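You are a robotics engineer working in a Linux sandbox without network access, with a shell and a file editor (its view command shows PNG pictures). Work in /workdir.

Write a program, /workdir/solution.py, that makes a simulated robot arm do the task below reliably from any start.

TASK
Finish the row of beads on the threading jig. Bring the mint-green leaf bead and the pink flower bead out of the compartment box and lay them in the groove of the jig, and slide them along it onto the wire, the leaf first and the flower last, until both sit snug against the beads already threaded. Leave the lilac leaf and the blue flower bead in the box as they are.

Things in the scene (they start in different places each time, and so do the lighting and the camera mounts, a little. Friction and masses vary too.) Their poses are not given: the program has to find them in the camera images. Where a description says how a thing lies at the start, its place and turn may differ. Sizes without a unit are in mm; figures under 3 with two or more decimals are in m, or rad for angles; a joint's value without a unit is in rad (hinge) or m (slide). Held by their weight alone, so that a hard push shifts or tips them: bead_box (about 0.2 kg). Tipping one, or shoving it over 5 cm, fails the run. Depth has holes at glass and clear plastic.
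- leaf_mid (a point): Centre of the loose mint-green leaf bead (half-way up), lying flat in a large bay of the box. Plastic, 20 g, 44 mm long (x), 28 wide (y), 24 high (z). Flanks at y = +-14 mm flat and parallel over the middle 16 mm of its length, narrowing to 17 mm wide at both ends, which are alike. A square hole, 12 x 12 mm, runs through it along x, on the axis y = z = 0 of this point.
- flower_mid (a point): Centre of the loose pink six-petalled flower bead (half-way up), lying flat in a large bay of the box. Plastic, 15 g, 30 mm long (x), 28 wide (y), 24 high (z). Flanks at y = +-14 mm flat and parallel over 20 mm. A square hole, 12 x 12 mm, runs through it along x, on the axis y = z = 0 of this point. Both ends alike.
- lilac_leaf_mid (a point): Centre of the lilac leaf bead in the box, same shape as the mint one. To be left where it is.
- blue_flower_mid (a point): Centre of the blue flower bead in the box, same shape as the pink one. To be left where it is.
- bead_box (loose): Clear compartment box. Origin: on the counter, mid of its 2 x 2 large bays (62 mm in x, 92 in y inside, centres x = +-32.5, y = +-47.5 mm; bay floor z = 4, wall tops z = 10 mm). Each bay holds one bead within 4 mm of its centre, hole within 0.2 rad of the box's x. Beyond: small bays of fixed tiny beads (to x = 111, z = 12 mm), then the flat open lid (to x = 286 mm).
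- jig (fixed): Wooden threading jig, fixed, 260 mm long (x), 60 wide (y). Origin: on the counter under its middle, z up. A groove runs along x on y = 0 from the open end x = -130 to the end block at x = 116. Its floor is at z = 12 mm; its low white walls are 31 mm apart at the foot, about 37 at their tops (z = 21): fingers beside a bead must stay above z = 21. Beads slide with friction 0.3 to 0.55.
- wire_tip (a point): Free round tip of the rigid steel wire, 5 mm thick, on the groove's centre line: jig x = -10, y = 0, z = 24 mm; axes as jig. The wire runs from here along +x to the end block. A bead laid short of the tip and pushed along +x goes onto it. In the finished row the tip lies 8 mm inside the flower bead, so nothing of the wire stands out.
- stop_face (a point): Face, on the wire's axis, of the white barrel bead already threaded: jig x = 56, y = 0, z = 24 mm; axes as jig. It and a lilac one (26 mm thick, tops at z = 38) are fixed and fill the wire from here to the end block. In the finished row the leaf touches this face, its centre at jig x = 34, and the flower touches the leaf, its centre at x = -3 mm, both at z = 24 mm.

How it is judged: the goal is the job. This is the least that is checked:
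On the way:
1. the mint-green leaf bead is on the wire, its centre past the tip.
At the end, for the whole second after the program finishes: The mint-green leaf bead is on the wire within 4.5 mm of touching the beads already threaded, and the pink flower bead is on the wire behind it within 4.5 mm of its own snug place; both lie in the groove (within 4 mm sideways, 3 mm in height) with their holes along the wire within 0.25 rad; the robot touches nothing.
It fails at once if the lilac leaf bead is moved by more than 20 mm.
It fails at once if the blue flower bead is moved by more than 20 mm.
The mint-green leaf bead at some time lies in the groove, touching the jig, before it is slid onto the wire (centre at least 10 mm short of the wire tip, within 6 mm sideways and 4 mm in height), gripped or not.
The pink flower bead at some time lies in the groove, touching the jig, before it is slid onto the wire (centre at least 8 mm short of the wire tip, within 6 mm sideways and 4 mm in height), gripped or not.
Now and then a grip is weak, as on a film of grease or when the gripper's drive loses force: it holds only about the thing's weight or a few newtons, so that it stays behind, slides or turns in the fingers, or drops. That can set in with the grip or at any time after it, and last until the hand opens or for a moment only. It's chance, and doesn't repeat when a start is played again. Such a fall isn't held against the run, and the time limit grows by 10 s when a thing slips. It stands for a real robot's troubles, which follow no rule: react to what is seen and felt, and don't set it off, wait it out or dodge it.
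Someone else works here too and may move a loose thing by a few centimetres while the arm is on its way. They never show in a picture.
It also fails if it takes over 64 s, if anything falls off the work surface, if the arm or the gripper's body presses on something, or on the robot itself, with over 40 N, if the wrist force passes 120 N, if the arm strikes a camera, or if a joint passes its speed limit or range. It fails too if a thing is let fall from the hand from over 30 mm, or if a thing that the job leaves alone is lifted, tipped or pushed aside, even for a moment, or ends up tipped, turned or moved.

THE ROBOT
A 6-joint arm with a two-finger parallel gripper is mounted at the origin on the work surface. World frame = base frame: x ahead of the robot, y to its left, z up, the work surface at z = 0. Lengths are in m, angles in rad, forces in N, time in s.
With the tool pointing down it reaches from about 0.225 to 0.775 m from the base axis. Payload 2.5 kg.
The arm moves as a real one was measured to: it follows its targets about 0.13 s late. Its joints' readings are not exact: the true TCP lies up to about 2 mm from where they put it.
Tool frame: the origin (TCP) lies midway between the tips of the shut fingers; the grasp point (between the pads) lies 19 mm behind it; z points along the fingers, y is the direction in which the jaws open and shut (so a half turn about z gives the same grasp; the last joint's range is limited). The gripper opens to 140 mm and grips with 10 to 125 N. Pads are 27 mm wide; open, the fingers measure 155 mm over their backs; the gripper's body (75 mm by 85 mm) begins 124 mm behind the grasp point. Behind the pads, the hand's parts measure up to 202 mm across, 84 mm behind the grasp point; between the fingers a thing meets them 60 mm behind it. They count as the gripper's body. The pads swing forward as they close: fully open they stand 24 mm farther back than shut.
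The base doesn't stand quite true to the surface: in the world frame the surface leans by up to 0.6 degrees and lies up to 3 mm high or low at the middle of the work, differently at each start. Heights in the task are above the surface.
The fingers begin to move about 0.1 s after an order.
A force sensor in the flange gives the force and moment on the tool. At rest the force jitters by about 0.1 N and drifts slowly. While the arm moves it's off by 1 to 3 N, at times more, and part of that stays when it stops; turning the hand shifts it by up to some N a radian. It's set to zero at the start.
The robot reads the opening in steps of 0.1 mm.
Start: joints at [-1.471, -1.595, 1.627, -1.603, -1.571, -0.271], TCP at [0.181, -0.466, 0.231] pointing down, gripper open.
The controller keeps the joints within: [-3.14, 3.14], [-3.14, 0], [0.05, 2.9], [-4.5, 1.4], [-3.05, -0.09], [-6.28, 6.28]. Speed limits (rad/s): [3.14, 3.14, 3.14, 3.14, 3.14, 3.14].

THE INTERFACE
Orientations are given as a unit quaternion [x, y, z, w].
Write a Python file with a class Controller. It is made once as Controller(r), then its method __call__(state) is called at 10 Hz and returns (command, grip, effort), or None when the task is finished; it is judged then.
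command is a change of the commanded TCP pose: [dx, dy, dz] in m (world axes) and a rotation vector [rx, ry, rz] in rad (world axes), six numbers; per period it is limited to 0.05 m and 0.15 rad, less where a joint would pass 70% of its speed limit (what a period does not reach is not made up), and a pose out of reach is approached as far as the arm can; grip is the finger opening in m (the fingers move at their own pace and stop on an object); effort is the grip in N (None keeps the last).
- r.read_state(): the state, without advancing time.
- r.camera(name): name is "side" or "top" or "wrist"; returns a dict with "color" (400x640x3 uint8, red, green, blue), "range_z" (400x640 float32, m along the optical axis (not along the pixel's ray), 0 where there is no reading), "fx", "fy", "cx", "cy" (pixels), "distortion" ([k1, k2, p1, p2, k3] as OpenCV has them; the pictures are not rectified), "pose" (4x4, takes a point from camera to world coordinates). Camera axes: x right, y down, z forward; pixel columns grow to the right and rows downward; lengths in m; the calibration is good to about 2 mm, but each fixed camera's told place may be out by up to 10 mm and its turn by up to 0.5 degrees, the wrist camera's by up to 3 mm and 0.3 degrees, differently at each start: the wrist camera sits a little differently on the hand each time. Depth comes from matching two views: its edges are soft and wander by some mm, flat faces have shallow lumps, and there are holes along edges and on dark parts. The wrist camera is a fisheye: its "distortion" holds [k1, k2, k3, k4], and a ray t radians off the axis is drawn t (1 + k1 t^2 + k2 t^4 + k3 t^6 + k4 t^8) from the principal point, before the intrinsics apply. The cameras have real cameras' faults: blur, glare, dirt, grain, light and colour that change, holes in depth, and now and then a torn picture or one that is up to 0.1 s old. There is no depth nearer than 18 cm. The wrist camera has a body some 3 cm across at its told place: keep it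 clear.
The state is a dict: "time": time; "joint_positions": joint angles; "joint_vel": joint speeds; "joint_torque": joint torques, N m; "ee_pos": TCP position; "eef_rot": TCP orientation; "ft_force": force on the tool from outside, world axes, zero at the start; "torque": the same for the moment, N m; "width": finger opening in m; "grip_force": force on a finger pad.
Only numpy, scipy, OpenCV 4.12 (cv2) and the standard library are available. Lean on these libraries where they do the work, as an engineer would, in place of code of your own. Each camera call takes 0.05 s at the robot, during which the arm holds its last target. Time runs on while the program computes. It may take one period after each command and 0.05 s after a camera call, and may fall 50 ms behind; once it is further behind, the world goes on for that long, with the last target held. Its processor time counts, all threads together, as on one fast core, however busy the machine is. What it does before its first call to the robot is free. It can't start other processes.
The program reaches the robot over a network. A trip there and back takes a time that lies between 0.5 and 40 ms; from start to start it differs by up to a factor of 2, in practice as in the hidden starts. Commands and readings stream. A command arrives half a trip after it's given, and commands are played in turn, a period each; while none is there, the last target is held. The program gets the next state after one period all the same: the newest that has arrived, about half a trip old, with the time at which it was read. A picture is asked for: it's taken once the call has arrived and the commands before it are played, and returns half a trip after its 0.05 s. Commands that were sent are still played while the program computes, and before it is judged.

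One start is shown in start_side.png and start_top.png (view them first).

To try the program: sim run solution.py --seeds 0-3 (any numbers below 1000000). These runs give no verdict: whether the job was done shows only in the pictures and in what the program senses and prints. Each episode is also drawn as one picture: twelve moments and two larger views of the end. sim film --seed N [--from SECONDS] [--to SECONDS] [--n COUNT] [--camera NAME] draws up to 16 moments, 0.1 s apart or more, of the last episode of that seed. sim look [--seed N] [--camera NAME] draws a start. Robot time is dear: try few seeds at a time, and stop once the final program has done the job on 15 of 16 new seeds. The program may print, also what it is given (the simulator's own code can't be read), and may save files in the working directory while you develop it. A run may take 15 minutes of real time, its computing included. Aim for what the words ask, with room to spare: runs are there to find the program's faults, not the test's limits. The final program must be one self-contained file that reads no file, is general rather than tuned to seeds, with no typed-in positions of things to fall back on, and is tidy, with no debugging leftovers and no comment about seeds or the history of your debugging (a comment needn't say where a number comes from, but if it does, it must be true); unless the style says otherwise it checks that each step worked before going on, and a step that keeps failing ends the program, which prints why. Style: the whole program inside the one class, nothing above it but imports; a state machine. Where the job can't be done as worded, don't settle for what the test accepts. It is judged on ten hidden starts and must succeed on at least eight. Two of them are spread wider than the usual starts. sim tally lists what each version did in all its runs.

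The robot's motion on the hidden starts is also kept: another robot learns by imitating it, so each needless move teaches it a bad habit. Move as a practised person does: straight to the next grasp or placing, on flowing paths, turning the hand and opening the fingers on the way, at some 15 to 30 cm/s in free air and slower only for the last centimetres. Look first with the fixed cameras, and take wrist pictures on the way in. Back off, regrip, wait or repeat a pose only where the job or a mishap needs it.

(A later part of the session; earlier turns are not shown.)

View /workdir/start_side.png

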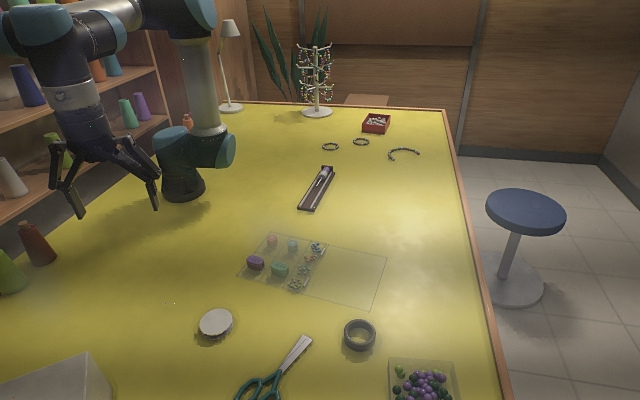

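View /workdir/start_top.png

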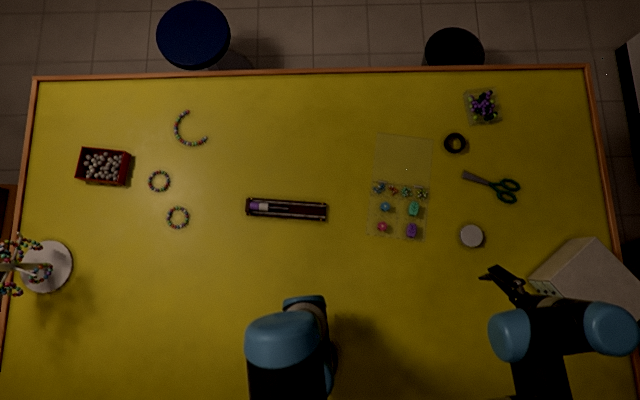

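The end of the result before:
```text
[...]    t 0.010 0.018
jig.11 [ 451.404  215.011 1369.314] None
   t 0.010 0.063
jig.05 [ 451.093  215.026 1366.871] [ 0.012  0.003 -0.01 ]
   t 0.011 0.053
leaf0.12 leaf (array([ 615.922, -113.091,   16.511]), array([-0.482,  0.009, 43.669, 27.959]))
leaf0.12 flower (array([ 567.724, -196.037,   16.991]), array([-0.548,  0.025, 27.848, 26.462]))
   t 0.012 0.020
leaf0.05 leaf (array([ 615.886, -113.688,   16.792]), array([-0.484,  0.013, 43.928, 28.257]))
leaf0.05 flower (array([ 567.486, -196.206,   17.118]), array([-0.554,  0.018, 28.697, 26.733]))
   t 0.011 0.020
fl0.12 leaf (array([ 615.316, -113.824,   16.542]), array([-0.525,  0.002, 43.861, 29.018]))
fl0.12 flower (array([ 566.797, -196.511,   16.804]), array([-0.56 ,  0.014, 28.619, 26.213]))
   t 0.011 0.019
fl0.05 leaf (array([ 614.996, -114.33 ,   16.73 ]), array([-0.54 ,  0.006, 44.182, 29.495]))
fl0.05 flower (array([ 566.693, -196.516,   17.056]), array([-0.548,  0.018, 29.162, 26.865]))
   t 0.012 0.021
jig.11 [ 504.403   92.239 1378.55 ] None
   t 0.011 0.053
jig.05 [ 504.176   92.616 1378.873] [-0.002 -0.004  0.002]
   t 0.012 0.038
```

```bash
cd /workdir; cat > an.py <<'E'
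import sys,pickle,numpy as np
from scipy.spatial.transform import Rotation as R
np.set_printoptions(precision=1,suppress=True,linewidth=220,floatmode='fixed')
d=pickle.load(open(f'data/r_{sys.argv[1]}.pkl','rb'))
t0,t1=(float(sys.argv[2]),float(sys.argv[3])) if len(sys.argv)>2 else (0,99)
only=len(sys.argv)==2 
j=d['jig']; A=np.array([[np.cos(j[2]),np.sin(j[2]),0],[-np.sin(j[2]),np.cos(j[2]),0],[0,0,1]])
jp=d['jp'] if d['jp'] is not None else np.zeros(3)
def J(p): 
    q=A@(p[:3]-[j[0],j[1],0]); q[2]-=jp@[p[0],p[1],1]; return q*1000
for l in d['log']:
    st=l['st']; t=st['time']
    if not t0<=t<=t1: continue
    if not only: print('%.2f %-7s'%(t,l['state']),'cmd',J(l['cmd']),'%.2f'%l['cmd'][3],'ee',J(st['ee_pos']),'F',A@st['ft_force'],'w %.1f g %.0f'%(st['width']*1000,st['grip_force']),'cpu %.0f'%(l['cpu']*1000))
    for p in d['pics']:
        if p['t']==t:
            for e in p['ev']:
                if e[0]=='jig': print('   %.2f JIG'%t,J(np.r_[e[1][:2],0])[:2],'%.3f'%(e[1][2]-j[2]),e[2])
                elif e[2] is None: print('   %.2f'%t,p['cam'],p['state'],e[1],'None')
                else:
                    b=e[2]; h=e[3]; c,s=np.cos(h[3]),np.sin(h[3]); r=b['centre']-h[:3]
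                    print('   %.2f'%t,p['cam'],p['state'],e[1],J(b['centre']),'yaw %.2f tilt %.2f L %.1f W %.1f'%(b['yaw'],b['tilt'],b.get('length',0)*1e3,b.get('width',0)*1e3),'rel',np.array([c*r[0]+s*r[1],-s*r[0]+c*r[1],r[2]])*1000,'h %.1f'%(1000*(b['centre'][2]-e[4]@[*b['centre'][:2],1])))
E
cat solution.py devtail.py > dev.py; sim run dev.py --seeds 0-1
```

```text
seed 0: ran (19.23 s)
  peaks (forces smoothed over 0.04 s; joint_speed as a share of its limit): {'wrist_N': 11.69, 'joint_speed': 0.58}
  printed:
    11.3 s, flower: slipped out of the fingers.
    Both beads are on the wire.
    tag 36865 eye [-2.1 -1.6  2.2]  reach@0.0 grip@2.6 carry@3.0 lay@5.2 slide@6.2 release@7.9 reach@8.1 grip@10.5 carry@10.9 search@11.3 reach@11.8 grip@12.8 carry@13.2 lay@14.7 slide@15.6 release@16.9 leave@17.1 done@17.8
seed 1: ran (18.55 s)
  peaks (forces smoothed over 0.04 s; joint_speed as a share of its limit): {'wrist_N': 10.09, 'joint_speed': 0.32}
  printed:
    Both beads are on the wire.
    tag 53212 eye [ 0.6 -0.9  0.7]  reach@0.0 grip@3.0 carry@3.4 lay@5.5 slide@6.5 release@8.6 reach@8.8 grip@11.5 carry@11.9 lay@13.6 slide@14.6 release@16.1 leave@16.4 done@17.1
seed 0 drawn, picture: /workdir/pics/film_10_0.png
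seed 1 drawn, picture: /workdir/pics/film_10_1.png
2 run
```

```bash
cd /workdir; python3 an.py 36865 0 18; python3 an.py 53212
```

View /workdir/pics/film_10_0.png

```text
0.00 reach   cmd [-458.6  397.2  225.9] -1.16 ee [-462.7  403.1  233.1] F [0.0 0.0 0.0] w 140.1 g 0 cpu 164
0.23 reach   cmd [-450.5  385.4  211.5] -1.08 ee [-462.4  402.5  232.4] F [-0.3  0.9  0.4] w 140.1 g 0 cpu 0
0.33 reach   cmd [-438.2  367.8  195.4] -0.98 ee [-459.5  398.1  227.0] F [-0.6  1.3  1.5] w 121.9 g 0 cpu 0
0.42 reach   cmd [-422.3  344.8  179.3] -0.88 ee [-452.7  388.1  215.3] F [-0.5  2.9  1.4] w 96.8 g 0 cpu 0
0.53 reach   cmd [-406.4  321.7  164.2] -0.79 ee [-441.9  372.3  200.3] F [-0.1  2.2 -2.0] w 71.8 g 0 cpu 0
0.62 reach   cmd [-390.4  298.7  150.7] -0.69 ee [-427.6  351.4  184.6] F [ 0.8  3.2 -0.8] w 54.2 g 0 cpu 0
0.72 reach   cmd [-374.5  275.7  138.5] -0.60 ee [-412.0  328.8  169.3] F [-1.1  3.8 -0.4] w 53.9 g 0 cpu 0
0.82 reach   cmd [-358.5  252.7  127.2] -0.51 ee [-396.1  305.9  155.3] F [-0.2  4.2  0.1] w 53.9 g 0 cpu 0
0.93 reach   cmd [-342.6  229.7  116.4] -0.43 ee [-380.2  282.9  142.7] F [-0.3  3.5 -1.6] w 53.9 g 0 cpu 0
1.02 reach   cmd [-326.7  206.7  106.0] -0.35 ee [-364.3  259.9  131.0] F [ 0.8  1.1 -0.2] w 53.9 g 0 cpu 0
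1.12 reach   cmd [-310.7  183.6   95.8] -0.27 ee [-348.4  236.9  120.0] F [ 0.7  4.2 -0.1] w 53.9 g 0 cpu 0
1.23 reach   cmd [-295.4  160.2   83.1] -0.23 ee [-332.4  213.9  109.5] F [-0.5  4.1 -0.1] w 53.9 g 0 cpu 67
   1.23 wrist reach leaf [-262.8  110.4   15.9] yaw -0.28 tilt 0.01 L 42.1 W 25.6 rel [ 54.9 104.1 -90.6] h 15.8
1.40 reach   cmd [-282.8  141.0   71.4] -0.23 ee [-311.6  184.2   96.0] F [0.2 6.1 0.1] w 53.9 g 0 cpu 1
1.50 reach   cmd [-273.2  126.3   60.9] -0.27 ee [-300.3  166.6   86.7] F [0.5 4.7 0.1] w 53.9 g 0 cpu 1
1.60 reach   cmd [-266.0  116.9   52.0] -0.32 ee [-287.7  147.6   75.4] F [ 1.0  4.3 -0.1] w 53.9 g 0 cpu 79
   1.60 wrist reach leaf [-261.9  111.4   16.1] yaw -0.36 tilt 0.03 L 52.7 W 24.9 rel [ 22.1  34.6 -57.3] h 16.1
1.77 reach   cmd [-262.2  111.8   45.4] -0.35 ee [-274.0  127.7   61.6] F [ 0.3  5.1 -0.6] w 53.9 g 0 cpu 0
1.87 reach   cmd [-261.9  111.4   42.3] -0.36 ee [-268.5  119.9   54.7] F [-0.3  4.0 -0.2] w 53.9 g 0 cpu 0
1.97 reach   cmd [-261.1  109.5   42.8] -0.33 ee [-264.0  114.2   47.9] F [-0.3  3.3 -0.6] w 53.9 g 0 cpu 41
   1.97 wrist reach leaf [-261.1  109.5   16.0] yaw -0.26 tilt 0.02 L 42.8 W 27.4 rel [  2.6   4.0 -31.0] h 16.0
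2.13 reach   cmd [-261.1  109.5   42.0] -0.29 ee [-261.9  111.5   42.8] F [-0.1  4.9 -0.6] w 53.9 g 0 cpu 0
2.23 reach   cmd [-261.1  109.5   34.1] -0.26 ee [-261.4  110.1   42.6] F [ 0.2  5.0 -0.1] w 53.9 g 0 cpu 0
2.33 reach   cmd [-261.1  109.5   22.8] -0.26 ee [-261.3  109.5   41.6] F [0.5 4.3 0.7] w 53.9 g 0 cpu 0
2.43 reach   cmd [-261.1  109.5   17.1] -0.26 ee [-261.3  109.3   35.8] F [-0.4  4.7  0.3] w 53.9 g 0 cpu 0
2.53 reach   cmd [-261.1  109.5   17.0] -0.26 ee [-261.2  109.4   26.6] F [-0.5  6.6  0.1] w 53.9 g 0 cpu 0
2.63 grip    cmd [-261.1  109.5   17.0] -0.26 ee [-261.0  109.5   19.9] F [-0.5  4.9 -0.6] w 53.9 g 0 cpu 0
2.73 grip    cmd [-261.1  109.5   17.0] -0.26 ee [-261.0  109.5   17.5] F [-0.4  4.9 -0.8] w 53.9 g 0 cpu 0
2.83 grip    cmd [-261.1  109.5   17.0] -0.26 ee [-261.1  109.5   17.1] F [-0.6  4.8 -0.1] w 35.8 g 0 cpu 0
2.93 grip    cmd [-261.1  109.5   17.0] -0.26 ee [-261.3  109.3   17.2] F [-0.5  4.7  2.9] w 26.5 g 25 cpu 0
3.03 carry   cmd [-261.1  109.5   24.1] -0.26 ee [-261.3  109.3   17.2] F [-0.5  4.9  2.6] w 26.5 g 25 cpu 0
3.13 carry   cmd [-261.1  109.5   38.4] -0.26 ee [-261.1  109.5   17.7] F [-0.5  5.0 -1.6] w 26.5 g 24 cpu 0
3.23 carry   cmd [-254.8  106.2   53.5] -0.22 ee [-260.9  109.6   22.9] F [-1.1  4.6 -2.1] w 26.5 g 24 cpu 0
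3.33 carry   cmd [-242.1   99.6   63.0] -0.14 ee [-260.5  109.2   34.4] F [-1.7  5.0 -1.5] w 26.5 g 24 cpu 0
3.43 carry   cmd [-223.0   89.7   66.5] -0.03 ee [-255.9  106.5   48.2] F [-1.5  5.8  0.8] w 26.5 g 24 cpu 0
3.53 carry   cmd [-198.2   76.8   66.3] 0.10 ee [-245.3  100.8   59.0] F [-1.8  4.9 -1.3] w 26.5 g 24 cpu 0
3.63 carry   cmd [-173.3   64.0   66.2] 0.23 ee [-228.4   91.9   64.5] F [-2.5  7.4 -1.9] w 26.5 g 24 cpu 0
3.73 carry   cmd [-148.5   51.1   66.0] 0.36 ee [-206.0   80.3   66.0] F [-2.2  6.4 -0.2] w 26.5 g 24 cpu 0
3.83 carry   cmd [-123.6   38.2   65.9] 0.49 ee [-181.6   67.7   66.2] F [-3.2  5.8  0.5] w 26.5 g 24 cpu 0
3.93 carry   cmd [-98.6  25.7  65.7] 0.62 ee [-156.8   54.8   66.1] F [-2.2  7.9 -1.9] w 26.5 g 24 cpu 80
   3.93 wrist carry leaf [-152.6   52.3   64.9] yaw 0.36 tilt 0.02 L 42.0 W 33.9 rel [ 0.4  0.1 -1.1] h 64.9
   3.93 JIG [-1.3  0.2] 0.001 False
4.10 carry   cmd [-78.6  15.6  64.5] 0.75 ee [-125.0   38.7   65.9] F [-6.3  7.6 -0.4] w 26.5 g 24 cpu 0
4.20 carry   cmd [-63.4   8.0  58.2] 0.88 ee [-106.0   29.0   65.7] F [-5.7  6.3  1.0] w 26.5 g 24 cpu 0
4.30 carry   cmd [-52.4   3.1  53.0] 1.01 ee [-86.0  18.9  64.4] F [-5.1  6.4  0.7] w 26.5 g 24 cpu 94
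   4.30 wrist carry leaf [-83.9  18.4  62.8] yaw 0.83 tilt 0.02 L 40.3 W 35.0 rel [-1.4 -0.2 -1.1] h 63.0
   4.30 JIG [-1.2  0.1] 0.000 False
4.47 carry   cmd [-46.4   0.4  49.5] 1.14 ee [-64.4   8.6  58.4] F [-5.4  6.6 -0.7] w 26.5 g 24 cpu 0
4.58 carry   cmd [-45.8   0.1  47.5] 1.27 ee [-55.9   4.6  54.6] F [-5.8  6.7 -1.1] w 26.5 g 24 cpu 0
4.67 carry   cmd [-44.0  -0.0  47.9] 1.40 ee [-49.1   1.6  50.9] F [-7.2  6.6 -0.6] w 26.5 g 24 cpu 86
   4.67 wrist carry leaf [-50.3   2.2  49.3] yaw 1.22 tilt 0.02 L 43.6 W 34.5 rel [-2.0 -0.3 -1.1] h 49.3
   4.67 JIG [0.0 0.0] 0.000 True
4.84 carry   cmd [-44.0  -0.0  47.4] 1.52 ee [-45.8   0.3  47.8] F [-8.0  6.4 -0.3] w 26.5 g 24 cpu 2
4.94 carry   cmd [-44.0  -0.0  47.4] 1.61 ee [-44.6   0.1  47.8] F [-7.9  5.4  0.3] w 26.5 g 24 cpu 1
5.04 carry   cmd [-44.0  -0.0  47.4] 1.66 ee [-44.1   0.0  47.6] F [-9.4  5.7 -0.5] w 26.5 g 24 cpu 0
5.14 carry   cmd [-44.0  -0.0  40.3] 1.70 ee [-44.0   0.0  47.4] F [-9.6  6.5 -2.0] w 26.5 g 24 cpu 0
5.24 lay     cmd [-44.0  -0.0  34.3] 1.71 ee [-44.0  -0.1  46.8] F [-9.9  4.7  0.7] w 26.5 g 24 cpu 3
5.34 lay     cmd [-44.0  -0.0  30.8] 1.71 ee [-44.0  -0.1  42.1] F [-9.1  4.9  0.1] w 26.5 g 24 cpu 0
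5.44 lay     cmd [-44.0  -0.0  28.6] 1.71 ee [-44.0   0.0  36.4] F [-9.6  5.1  0.0] w 26.5 g 24 cpu 0
5.54 lay     cmd [-44.0  -0.0  27.3] 1.71 ee [-44.0   0.0  32.2] F [-9.5  4.6 -0.5] w 26.5 g 24 cpu 0
5.64 lay     cmd [-44.0  -0.0  26.6] 1.71 ee [-44.0   0.1  29.5] F [-9.1  5.0 -0.5] w 26.5 g 24 cpu 1
5.74 lay     cmd [-44.0  -0.0  26.1] 1.71 ee [-44.0   0.1  27.9] F [-9.6  4.1  0.1] w 26.5 g 24 cpu 0
5.84 lay     cmd [-44.0  -0.0  25.6] 1.71 ee [-44.0   0.0  26.9] F [-9.5  4.2 -0.4] w 26.5 g 24 cpu 0
5.94 lay     cmd [-44.0  -0.0  25.1] 1.71 ee [-44.0   0.0  26.2] F [-9.4  4.3 -0.5] w 26.5 g 24 cpu 0
6.04 lay     cmd [-44.0  -0.0  24.6] 1.71 ee [-44.0   0.0  25.7] F [-9.4  4.3 -0.2] w 26.5 g 24 cpu 0
6.14 lay     cmd [-44.0  -0.0  24.1] 1.71 ee [-44.0  -0.0  25.2] F [-8.9  5.5  3.6] w 26.5 g 25 cpu 0
6.24 slide   cmd [-41.0   0.0  25.4] 1.71 ee [-44.1  -0.3  25.1] F [-8.2  6.6  9.0] w 26.5 g 25 cpu 0
6.34 slide   cmd [-35.0  -0.0  25.6] 1.71 ee [-44.0  -0.5  25.1] F [-11.3   5.4   8.1] w 26.5 g 25 cpu 0
6.44 slide   cmd [-28.0  -0.0  25.6] 1.71 ee [-41.6  -0.2  25.3] F [-9.7  4.9 -0.3] w 26.5 g 24 cpu 0
6.54 slide   cmd [-21.0   0.0  25.6] 1.71 ee [-36.6  -0.0  25.5] F [-10.2   5.2  -0.3] w 26.5 g 24 cpu 0
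6.64 slide   cmd [-14.0   0.0  25.6] 1.71 ee [-30.2  -0.0  25.5] F [-9.8  4.4 -0.1] w 26.5 g 24 cpu 0
6.74 slide   cmd [-7.0  0.0 25.6] 1.71 ee [-23.3  -0.0  25.6] F [-9.5  4.9 -0.2] w 26.5 g 24 cpu 0
6.84 slide   cmd [ 0.0  0.0 25.6] 1.71 ee [-16.3  -0.0  25.6] F [-9.7  4.4 -0.4] w 26.5 g 24 cpu 0
6.94 slide   cmd [ 7.0  0.0 25.6] 1.71 ee [-9.3 -0.0 25.6] F [-9.4  4.7 -0.0] w 26.5 g 24 cpu 1
7.04 slide   cmd [14.0 -0.0 25.6] 1.71 ee [-2.3 -0.0 25.6] F [-9.9  4.7 -0.0] w 26.5 g 24 cpu 0
7.14 slide   cmd [21.0 -0.0 25.6] 1.71 ee [ 4.7 -0.0 25.6] F [-9.0  4.7  0.7] w 26.5 g 24 cpu 0
7.24 slide   cmd [27.0  0.0 25.6] 1.71 ee [11.7 -0.0 25.6] F [-9.1  3.9 -1.3] w 26.5 g 24 cpu 0
7.34 slide   cmd [30.6 -0.0 25.6] 1.71 ee [18.6 -0.0 25.6] F [-10.2   4.0  -0.4] w 26.5 g 24 cpu 0
7.44 slide   cmd [32.8  0.0 25.6] 1.71 ee [24.8 -0.0 25.6] F [-8.8  4.9 -0.9] w 26.5 g 24 cpu 1
7.54 slide   cmd [34.1  0.0 25.6] 1.71 ee [29.1 -0.0 25.6] F [-8.3  3.9 -0.4] w 26.5 g 24 cpu 1
7.64 slide   cmd [34.8 -0.0 25.6] 1.71 ee [31.8  0.0 25.6] F [-9.1  4.3 -0.6] w 26.5 g 24 cpu 1
7.74 slide   cmd [35.4 -0.0 25.6] 1.71 ee [33.5  0.0 25.6] F [-8.9  4.4 -0.5] w 26.5 g 24 cpu 0
7.84 slide   cmd [36.0 -0.0 25.6] 1.71 ee [34.2  0.0 25.6] F [-13.1   4.1  -1.0] w 26.5 g 24 cpu 0
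7.94 release cmd [34.3  0.0 25.6] 1.71 ee [34.3  0.0 25.6] F [-16.7   4.3  -1.5] w 26.5 g 24 cpu 0
8.04 release cmd [34.3  0.0 25.6] 1.71 ee [34.3  0.0 25.7] F [-17.7   4.6  -1.7] w 26.5 g 24 cpu 1
8.14 reach   cmd [34.3  0.0 32.8] 1.71 ee [34.7 -0.0 25.6] F [-9.2  4.3  0.1] w 44.7 g 0 cpu 29
   8.14 wrist release leaf [34.9  0.7 24.2] yaw 1.52 tilt 0.01 L 45.0 W 25.7 rel [ 0.2  0.7 -1.4] h 24.1
8.31 reach   cmd [34.3  0.0 47.1] 1.71 ee [34.4  0.1 26.2] F [-9.5  4.8 -0.7] w 53.9 g 0 cpu 0
8.41 reach   cmd [27.3  1.1 58.0] 1.75 ee [34.4  0.2 31.5] F [-9.5  5.0 -1.1] w 53.9 g 0 cpu 0
8.51 reach   cmd [13.2  3.4 63.4] 1.83 ee [33.7  0.1 42.7] F [-6.9  4.4 -0.5] w 53.9 g 0 cpu 0
8.61 reach   cmd [-8.0  6.8 63.5] 1.94 ee [28.3  0.7 53.8] F [-9.5  4.6 -0.8] w 53.9 g 0 cpu 0
8.71 reach   cmd [-35.7  11.2  63.7] 2.07 ee [16.4  2.5 60.8] F [-9.6  4.0  1.8] w 53.9 g 0 cpu 0
8.81 reach   cmd [-63.3  15.6  63.8] 2.20 ee [-2.5  5.5 63.0] F [-8.4  3.0 -0.9] w 53.9 g 0 cpu 0
8.91 reach   cmd [-91.0  20.0  64.0] 2.33 ee [-27.4   9.4  63.6] F [-10.6   3.3   0.4] w 53.9 g 0 cpu 0
9.01 reach   cmd [-118.6   24.5   64.1] 2.46 ee [-54.5  13.7  63.8] F [-10.0   2.2   1.1] w 53.9 g 0 cpu 0
9.11 reach   cmd [-146.3   28.9   64.3] 2.58 ee [-82.0  18.1  63.9] F [-10.2   3.0  -0.1] w 53.9 g 0 cpu 0
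9.21 reach   cmd [-173.9   33.3   64.4] 2.70 ee [-109.6   22.5   64.1] F [-11.3   2.7  -1.8] w 53.9 g 0 cpu 0
9.31 reach   cmd [-201.6   37.7   64.6] 2.82 ee [-137.2   26.9   64.2] F [-10.9   0.9  -1.0] w 53.9 g 0 cpu 0
9.41 reach   cmd [-227.2   41.8   64.7] 2.91 ee [-164.9   31.3   64.4] F [-9.6  0.7  2.0] w 53.9 g 0 cpu 40
   9.41 wrist reach flower None
9.57 reach   cmd [-247.4   45.0   61.2] 2.98 ee [-199.9   37.3   64.5] F [-7.9 -1.6 -0.5] w 53.9 g 0 cpu 0
9.68 reach   cmd [-262.1   47.4   55.3] 3.02 ee [-219.8   40.2   64.5] F [-10.3  -2.1   1.6] w 53.9 g 0 cpu 0
9.78 reach   cmd [-270.7   53.4   48.5] 3.02 ee [-240.1   43.5   62.0] F [-9.2 -1.6  0.1] w 53.9 g 0 cpu 50
   9.78 wrist reach flower [-273.5   56.4   16.0] yaw -0.37 tilt 0.02 L 23.3 W 27.1 rel [  2.2  32.7 -45.4] h 15.9
9.94 reach   cmd [-273.5   56.4   43.6] 2.99 ee [-260.7   47.5   55.5] F [-7.8 -2.2 -0.2] w 53.9 g 0 cpu 0
10.04 reach   cmd [-275.9   55.1   31.6] 2.95 ee [-267.7   51.6   50.4] F [-8.0 -1.6 -0.4] w 53.9 g 0 cpu 50
   10.04 wrist reach flower [-275.9   55.1   16.0] yaw -0.20 tilt 0.02 L 29.4 W 25.8 rel [  0.6   7.3 -33.2] h 15.9
10.22 reach   cmd [-275.9   55.1   21.4] 2.95 ee [-273.3   55.8   43.2] F [-8.5 -0.7  0.9] w 53.9 g 0 cpu 0
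10.32 reach   cmd [-275.9   55.1   17.0] 2.95 ee [-275.2   55.3   34.9] F [-9.8 -1.3  0.3] w 53.9 g 0 cpu 0
10.42 reach   cmd [-275.9   55.1   17.0] 2.95 ee [-275.7   55.2   25.2] F [-8.6 -1.4 -0.1] w 53.9 g 0 cpu 0
10.52 grip    cmd [-275.9   55.1   17.0] 2.95 ee [-275.8   55.2   19.3] F [-8.9 -1.4 -0.7] w 53.9 g 0 cpu 0
10.62 grip    cmd [-275.9   55.1   17.0] 2.95 ee [-275.8   55.2   17.3] F [-9.0 -1.5  0.2] w 53.9 g 0 cpu 0
10.72 grip    cmd [-275.9   55.1   17.0] 2.95 ee [-275.9   55.1   17.0] F [-9.0 -1.6  0.4] w 35.8 g 0 cpu 0
10.82 grip    cmd [-275.9   55.1   17.0] 2.95 ee [-276.0   55.0   17.2] F [-9.0 -1.4  2.5] w 26.5 g 25 cpu 0
10.92 carry   cmd [-275.9   55.1   24.1] 2.95 ee [-276.0   55.0   17.2] F [-8.9 -1.4  2.7] w 26.5 g 25 cpu 0
11.02 carry   cmd [-275.9   55.1   38.4] 2.95 ee [-275.9   55.2   17.6] F [-9.2 -1.6 -0.9] w 27.4 g 11 cpu 0
11.12 carry   cmd [-268.9   53.5   52.9] 2.91 ee [-275.7   55.3   22.9] F [-9.7 -0.4 -2.0] w 28.0 g 1 cpu 0
11.22 carry   cmd [-255.0   50.3   61.8] 2.83 ee [-275.2   55.0   34.3] F [-8.8 -0.1 -2.4] w 26.1 g 0 cpu 0
11.32 search  cmd [-248.1   48.6   76.8] 2.79 ee [-270.2   53.6   47.8] F [-11.1  -0.2   0.2] w 14.0 g 0 cpu 0
11.42 search  cmd [-248.1   48.6   86.4] 2.79 ee [-259.6   51.2   59.0] F [-10.5  -0.8  -2.5] w 14.0 g 0 cpu 0
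11.52 search  cmd [-255.0   50.1   89.9] 2.82 ee [-251.5   49.2   71.8] F [-8.8 -0.9 -0.7] w 32.2 g 0 cpu 0
11.62 search  cmd [-265.4   52.5   90.0] 2.83 ee [-249.6   48.7   82.5] F [-8.8 -0.3  0.7] w 53.5 g 0 cpu 0
11.72 search  cmd [-270.2   53.6   90.0] 2.83 ee [-253.9   49.6   88.1] F [-9.2 -1.2  0.6] w 53.9 g 0 cpu 0
11.82 reach   cmd [-276.1   54.5   82.9] 2.87 ee [-262.0   51.6   89.7] F [-10.0  -0.5  -0.2] w 53.9 g 0 cpu 76
   11.82 wrist search flower [-276.2   55.0   15.9] yaw 2.94 tilt 0.02 L 28.5 W 26.5 rel [ -2.9  13.0 -74.0] h 15.8
   11.82 wrist reach flower [-276.4   54.6   16.0] yaw 2.95 tilt 0.03 L 27.7 W 26.5 rel [ -2.5   9.1 -74.0] h 15.9
12.05 reach   cmd [-276.4   54.6   68.6] 2.92 ee [-270.6   53.5   89.4] F [-8.4 -1.0 -0.1] w 53.9 g 0 cpu 0
12.15 reach   cmd [-276.4   54.6   52.6] 2.95 ee [-274.3   54.0   84.1] F [-10.0  -2.2   0.7] w 53.9 g 0 cpu 0
12.25 reach   cmd [-276.4   54.6   36.6] 2.95 ee [-276.1   54.3   72.5] F [-7.9 -1.4  0.6] w 53.9 g 0 cpu 0
12.35 reach   cmd [-276.4   54.6   24.4] 2.95 ee [-276.5   54.4   57.6] F [-8.3 -2.1 -0.2] w 53.9 g 0 cpu 0
12.45 reach   cmd [-276.4   54.6   17.7] 2.95 ee [-276.5   54.5   42.1] F [-8.5 -0.1  0.5] w 53.9 g 0 cpu 0
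12.55 reach   cmd [-276.4   54.6   17.0] 2.95 ee [-276.3   54.6   29.1] F [-8.1 -1.5  0.1] w 53.9 g 0 cpu 0
12.65 reach   cmd [-276.4   54.6   17.0] 2.95 ee [-276.3   54.7   20.9] F [-8.7 -1.7 -0.5] w 53.9 g 0 cpu 0
12.75 grip    cmd [-276.4   54.6   17.0] 2.95 ee [-276.3   54.7   17.8] F [-8.8 -1.0  0.2] w 53.9 g 0 cpu 1
12.85 grip    cmd [-276.4   54.6   17.0] 2.95 ee [-276.3   54.6   17.1] F [-8.7 -1.6  0.1] w 53.9 g 0 cpu 1
12.95 grip    cmd [-276.4   54.6   17.0] 2.95 ee [-276.4   54.6   17.0] F [-8.8 -1.6 -0.1] w 35.8 g 0 cpu 0
13.05 grip    cmd [-276.4   54.6   17.0] 2.95 ee [-276.5   54.5   17.1] F [-8.9 -1.8  2.3] w 26.5 g 25 cpu 0
13.15 carry   cmd [-276.4   54.6   24.1] 2.95 ee [-276.5   54.5   17.1] F [-8.9 -2.0  2.2] w 26.5 g 25 cpu 0
13.25 carry   cmd [-276.4   54.6   38.4] 2.95 ee [-276.3   54.7   17.6] F [-8.8 -1.5 -1.0] w 26.5 g 25 cpu 0
13.35 carry   cmd [-269.4   53.0   52.9] 2.91 ee [-276.2   54.8   22.8] F [-9.0 -1.9 -1.1] w 26.5 g 25 cpu 1
13.45 carry   cmd [-255.5   49.8   61.8] 2.83 ee [-275.7   54.5   34.3] F [-8.6 -1.0  0.5] w 26.5 g 25 cpu 0
13.55 carry   cmd [-234.6   45.0   64.5] 2.72 ee [-270.6   53.1   47.7] F [-9.4 -0.9 -0.1] w 26.5 g 25 cpu 0
13.65 carry   cmd [-207.3   38.7   64.3] 2.59 ee [-259.0   50.2   58.0] F [-10.3   0.2  -0.2] w 26.5 g 25 cpu 0
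13.75 carry   cmd [-180.0   32.4   64.2] 2.46 ee [-240.3   45.9   62.8] F [-10.0  -0.1   0.7] w 26.5 g 25 cpu 1
13.85 carry   cmd [-152.7   26.1   64.0] 2.33 ee [-215.7   40.1   64.1] F [-9.9  1.2  0.7] w 26.5 g 25 cpu 0
13.95 carry   cmd [-125.4   19.9   63.9] 2.20 ee [-188.9   34.0   64.2] F [-10.2   2.8   0.7] w 26.5 g 25 cpu 0
14.05 carry   cmd [-98.1  13.6  63.7] 2.07 ee [-161.7   27.7   64.1] F [-9.1  2.0 -0.2] w 26.5 g 25 cpu 0
14.15 carry   cmd [-75.5   8.4  63.6] 1.94 ee [-134.4   21.4   64.0] F [-8.2  2.1 -0.4] w 26.5 g 25 cpu 0
14.25 carry   cmd [-58.2   4.4  57.7] 1.84 ee [-107.6   15.3   63.8] F [-10.1   1.9  -0.8] w 26.5 g 25 cpu 0
14.35 carry   cmd [-46.5   1.6  52.5] 1.78 ee [-83.9   9.8  63.2] F [-9.1  2.6  0.3] w 26.5 g 25 cpu 29
   14.35 wrist carry flower [-79.7   8.9  61.7] yaw 1.99 tilt 0.02 L 30.7 W 33.8 rel [ 0.6 -0.3 -1.1] h 61.8
14.52 carry   cmd [-40.2   0.1  49.2] 1.74 ee [-59.8   4.7  57.9] F [-9.4  3.9  0.6] w 26.5 g 25 cpu 0
14.62 carry   cmd [-39.6   0.0  38.8] 1.71 ee [-50.4   2.4  54.1] F [-9.8  4.4 -0.4] w 26.5 g 25 cpu 0
14.72 lay     cmd [-39.6   0.0  33.4] 1.71 ee [-43.2   0.7  49.7] F [-9.4  4.6  0.7] w 26.5 g 25 cpu 0
14.82 lay     cmd [-39.6   0.0  30.2] 1.71 ee [-40.4   0.1  42.1] F [-8.8  5.0  0.1] w 26.5 g 25 cpu 0
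14.92 lay     cmd [-39.6   0.0  28.2] 1.71 ee [-39.7   0.1  35.7] F [-10.0   4.6  -1.1] w 26.5 g 25 cpu 0
15.02 lay     cmd [-39.6   0.0  27.1] 1.71 ee [-39.6   0.1  31.6] F [-9.6  5.2 -0.8] w 26.5 g 25 cpu 0
15.12 lay     cmd [-39.6   0.0  26.4] 1.71 ee [-39.6   0.1  29.0] F [-9.2  4.9  0.0] w 26.5 g 25 cpu 0
15.22 lay     cmd [-39.6   0.0  25.9] 1.71 ee [-39.6   0.0  27.6] F [-9.5  4.7 -0.1] w 26.5 g 25 cpu 0
15.32 lay     cmd [-39.6   0.0  25.4] 1.71 ee [-39.6   0.0  26.6] F [-9.7  4.7  0.1] w 26.5 g 25 cpu 0
15.42 lay     cmd [-39.6   0.0  24.9] 1.71 ee [-39.6   0.0  26.0] F [-9.6  5.4  0.1] w 26.5 g 25 cpu 0
15.52 lay     cmd [-39.6   0.0  24.4] 1.71 ee [-39.6  -0.0  25.5] F [-9.8  5.3 -0.0] w 26.5 g 25 cpu 0
15.62 slide   cmd [-36.6   0.0  25.1] 1.71 ee [-39.7  -0.0  25.1] F [-9.8  4.8  4.2] w 26.5 g 25 cpu 2
15.72 slide   cmd [-30.6  -0.0  25.1] 1.71 ee [-39.6  -0.3  25.0] F [-11.0   4.6   6.0] w 26.5 g 25 cpu 0
15.82 slide   cmd [-23.6  -0.0  25.1] 1.71 ee [-37.2  -0.2  25.1] F [-10.3   4.7   1.6] w 26.5 g 25 cpu 0
15.92 slide   cmd [-16.6  -0.0  25.0] 1.71 ee [-32.3  -0.1  25.2] F [-9.5  4.2  0.0] w 26.5 g 25 cpu 0
16.02 slide   cmd [-11.4   0.0  25.0] 1.71 ee [-25.8  -0.1  25.1] F [-10.1   5.0   0.9] w 26.5 g 25 cpu 0
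16.12 slide   cmd [-8.3  0.0 24.9] 1.71 ee [-19.1  -0.1  25.1] F [-9.7  4.4  1.4] w 26.5 g 25 cpu 0
16.22 slide   cmd [-6.4 -0.0 24.9] 1.71 ee [-13.5  -0.1  25.1] F [-9.9  4.7  1.7] w 26.5 g 25 cpu 1
16.32 slide   cmd [-5.3  0.0 24.9] 1.71 ee [-9.7 -0.2 25.1] F [-9.6  5.0  1.9] w 26.5 g 25 cpu 0
16.42 slide   cmd [-4.6  0.0 24.9] 1.71 ee [-7.3 -0.2 25.1] F [-10.5   5.1   1.9] w 26.5 g 25 cpu 0
16.52 slide   cmd [-4.0  0.0 24.9] 1.71 ee [-5.9 -0.2 25.1] F [-9.5  4.6  2.2] w 26.5 g 25 cpu 0
16.62 slide   cmd [-3.4  0.0 24.9] 1.71 ee [-5.0 -0.2 25.1] F [-10.1   4.5   2.0] w 26.5 g 25 cpu 0
16.72 slide   cmd [-2.8  0.0 24.9] 1.71 ee [-4.4 -0.2 25.1] F [-9.3  4.7  2.0] w 26.5 g 25 cpu 0
16.82 slide   cmd [-2.2  0.0 24.9] 1.71 ee [-4.0 -0.2 25.1] F [-12.7   4.6   1.1] w 26.5 g 25 cpu 0
16.92 release cmd [-3.8  0.0 24.9] 1.71 ee [-3.8 -0.1 25.1] F [-16.2   5.0   0.9] w 26.5 g 25 cpu 1
17.02 release cmd [-3.8  0.0 24.9] 1.71 ee [-3.8 -0.1 25.2] F [-17.1   4.9   0.5] w 26.5 g 25 cpu 0
17.12 leave   cmd [-3.8  0.0 32.1] 1.71 ee [-3.5 -0.0 24.9] F [-9.3  4.4  0.1] w 44.7 g 0 cpu 37
   17.12 wrist release flower [-3.7  0.2 24.0] yaw 1.74 tilt 0.00 L 28.6 W 26.5 rel [-0.2  0.2 -0.9] h 23.9
17.28 leave   cmd [-3.8  0.0 46.4] 1.71 ee [-3.8  0.1 25.5] F [-9.1  4.5 -1.0] w 53.9 g 0 cpu 0
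17.38 leave   cmd [-3.8  0.0 61.5] 1.71 ee [-3.8  0.2 30.8] F [-10.0   4.5  -2.1] w 53.9 g 0 cpu 1
17.48 leave   cmd [-3.8  0.0 71.2] 1.71 ee [-3.8  0.1 42.3] F [-9.1  4.0 -2.0] w 53.9 g 0 cpu 0
17.58 leave   cmd [-3.8  0.0 74.9] 1.71 ee [-3.9 -0.2 56.3] F [-8.8  4.5 -0.5] w 53.9 g 0 cpu 0
17.68 leave   cmd [-3.8  0.0 74.9] 1.71 ee [-3.9 -0.3 67.2] F [-8.4  5.5  0.5] w 53.9 g 0 cpu 0
17.78 done    cmd [-3.8  0.0 74.9] 1.71 ee [-3.9 -0.2 72.9] F [-9.0  4.9  0.5] w 53.9 g 0 cpu 0
   1.93 wrist reach leaf [-336.5  -82.2   15.6] yaw 0.12 tilt 0.01 L 43.5 W 28.5 rel [ 96.3  49.5 -72.6] h 15.9
   2.30 wrist reach leaf [-336.0  -82.4   15.5] yaw 0.10 tilt 0.01 L 43.6 W 27.2 rel [ 32.6   9.8 -48.5] h 15.9
   2.57 wrist reach leaf [-336.0  -82.4   15.4] yaw 0.13 tilt 0.00 L 43.5 W 27.3 rel [  6.2   2.0 -33.6] h 15.9
   4.64 wrist carry leaf [-136.7  -18.0   63.3] yaw 0.92 tilt 0.00 L 44.8 W 33.9 rel [ 1.4  2.8 -1.3] h 63.4
   4.64 JIG [-1.3  0.3] 0.004 False
   4.91 wrist carry leaf [-78.4 -11.9  62.7] yaw 2.13 tilt 0.02 L 41.5 W 21.6 rel [11.3 -3.0 -1.2] h 62.7
   4.91 JIG [0.3 0.0] 0.003 False
   5.17 wrist carry leaf [-59.3  -2.5  51.8] yaw 1.41 tilt 0.01 L 44.7 W 33.7 rel [ 0.9 -1.3 -1.3] h 51.8
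   5.17 JIG [0.0 0.0] 0.000 True
   8.75 wrist release leaf [36.4 -0.3 23.9] yaw 1.47 tilt 0.01 L 46.3 W 26.9 rel [ 1.6 -0.3 -1.3] h 23.7
   9.82 wrist reach flower None
   10.28 wrist reach flower None
   10.56 wrist reach flower [-254.2   -3.5   15.4] yaw 0.06 tilt 0.03 L 29.2 W 27.0 rel [  6.9 -18.7 -27.5] h 15.7
   10.93 wrist reach flower [-254.4   -3.6   15.5] yaw 0.07 tilt 0.01 L 28.7 W 26.3 rel [  1.9  -3.3 -27.6] h 15.7
   12.99 wrist carry flower None
   16.26 wrist release flower None
   16.43 wrist release flower [-1.0 -0.1 23.7] yaw 1.50 tilt 0.01 L 27.6 W 26.0 rel [ 0.5 -0.1 -1.5] h 23.6
```

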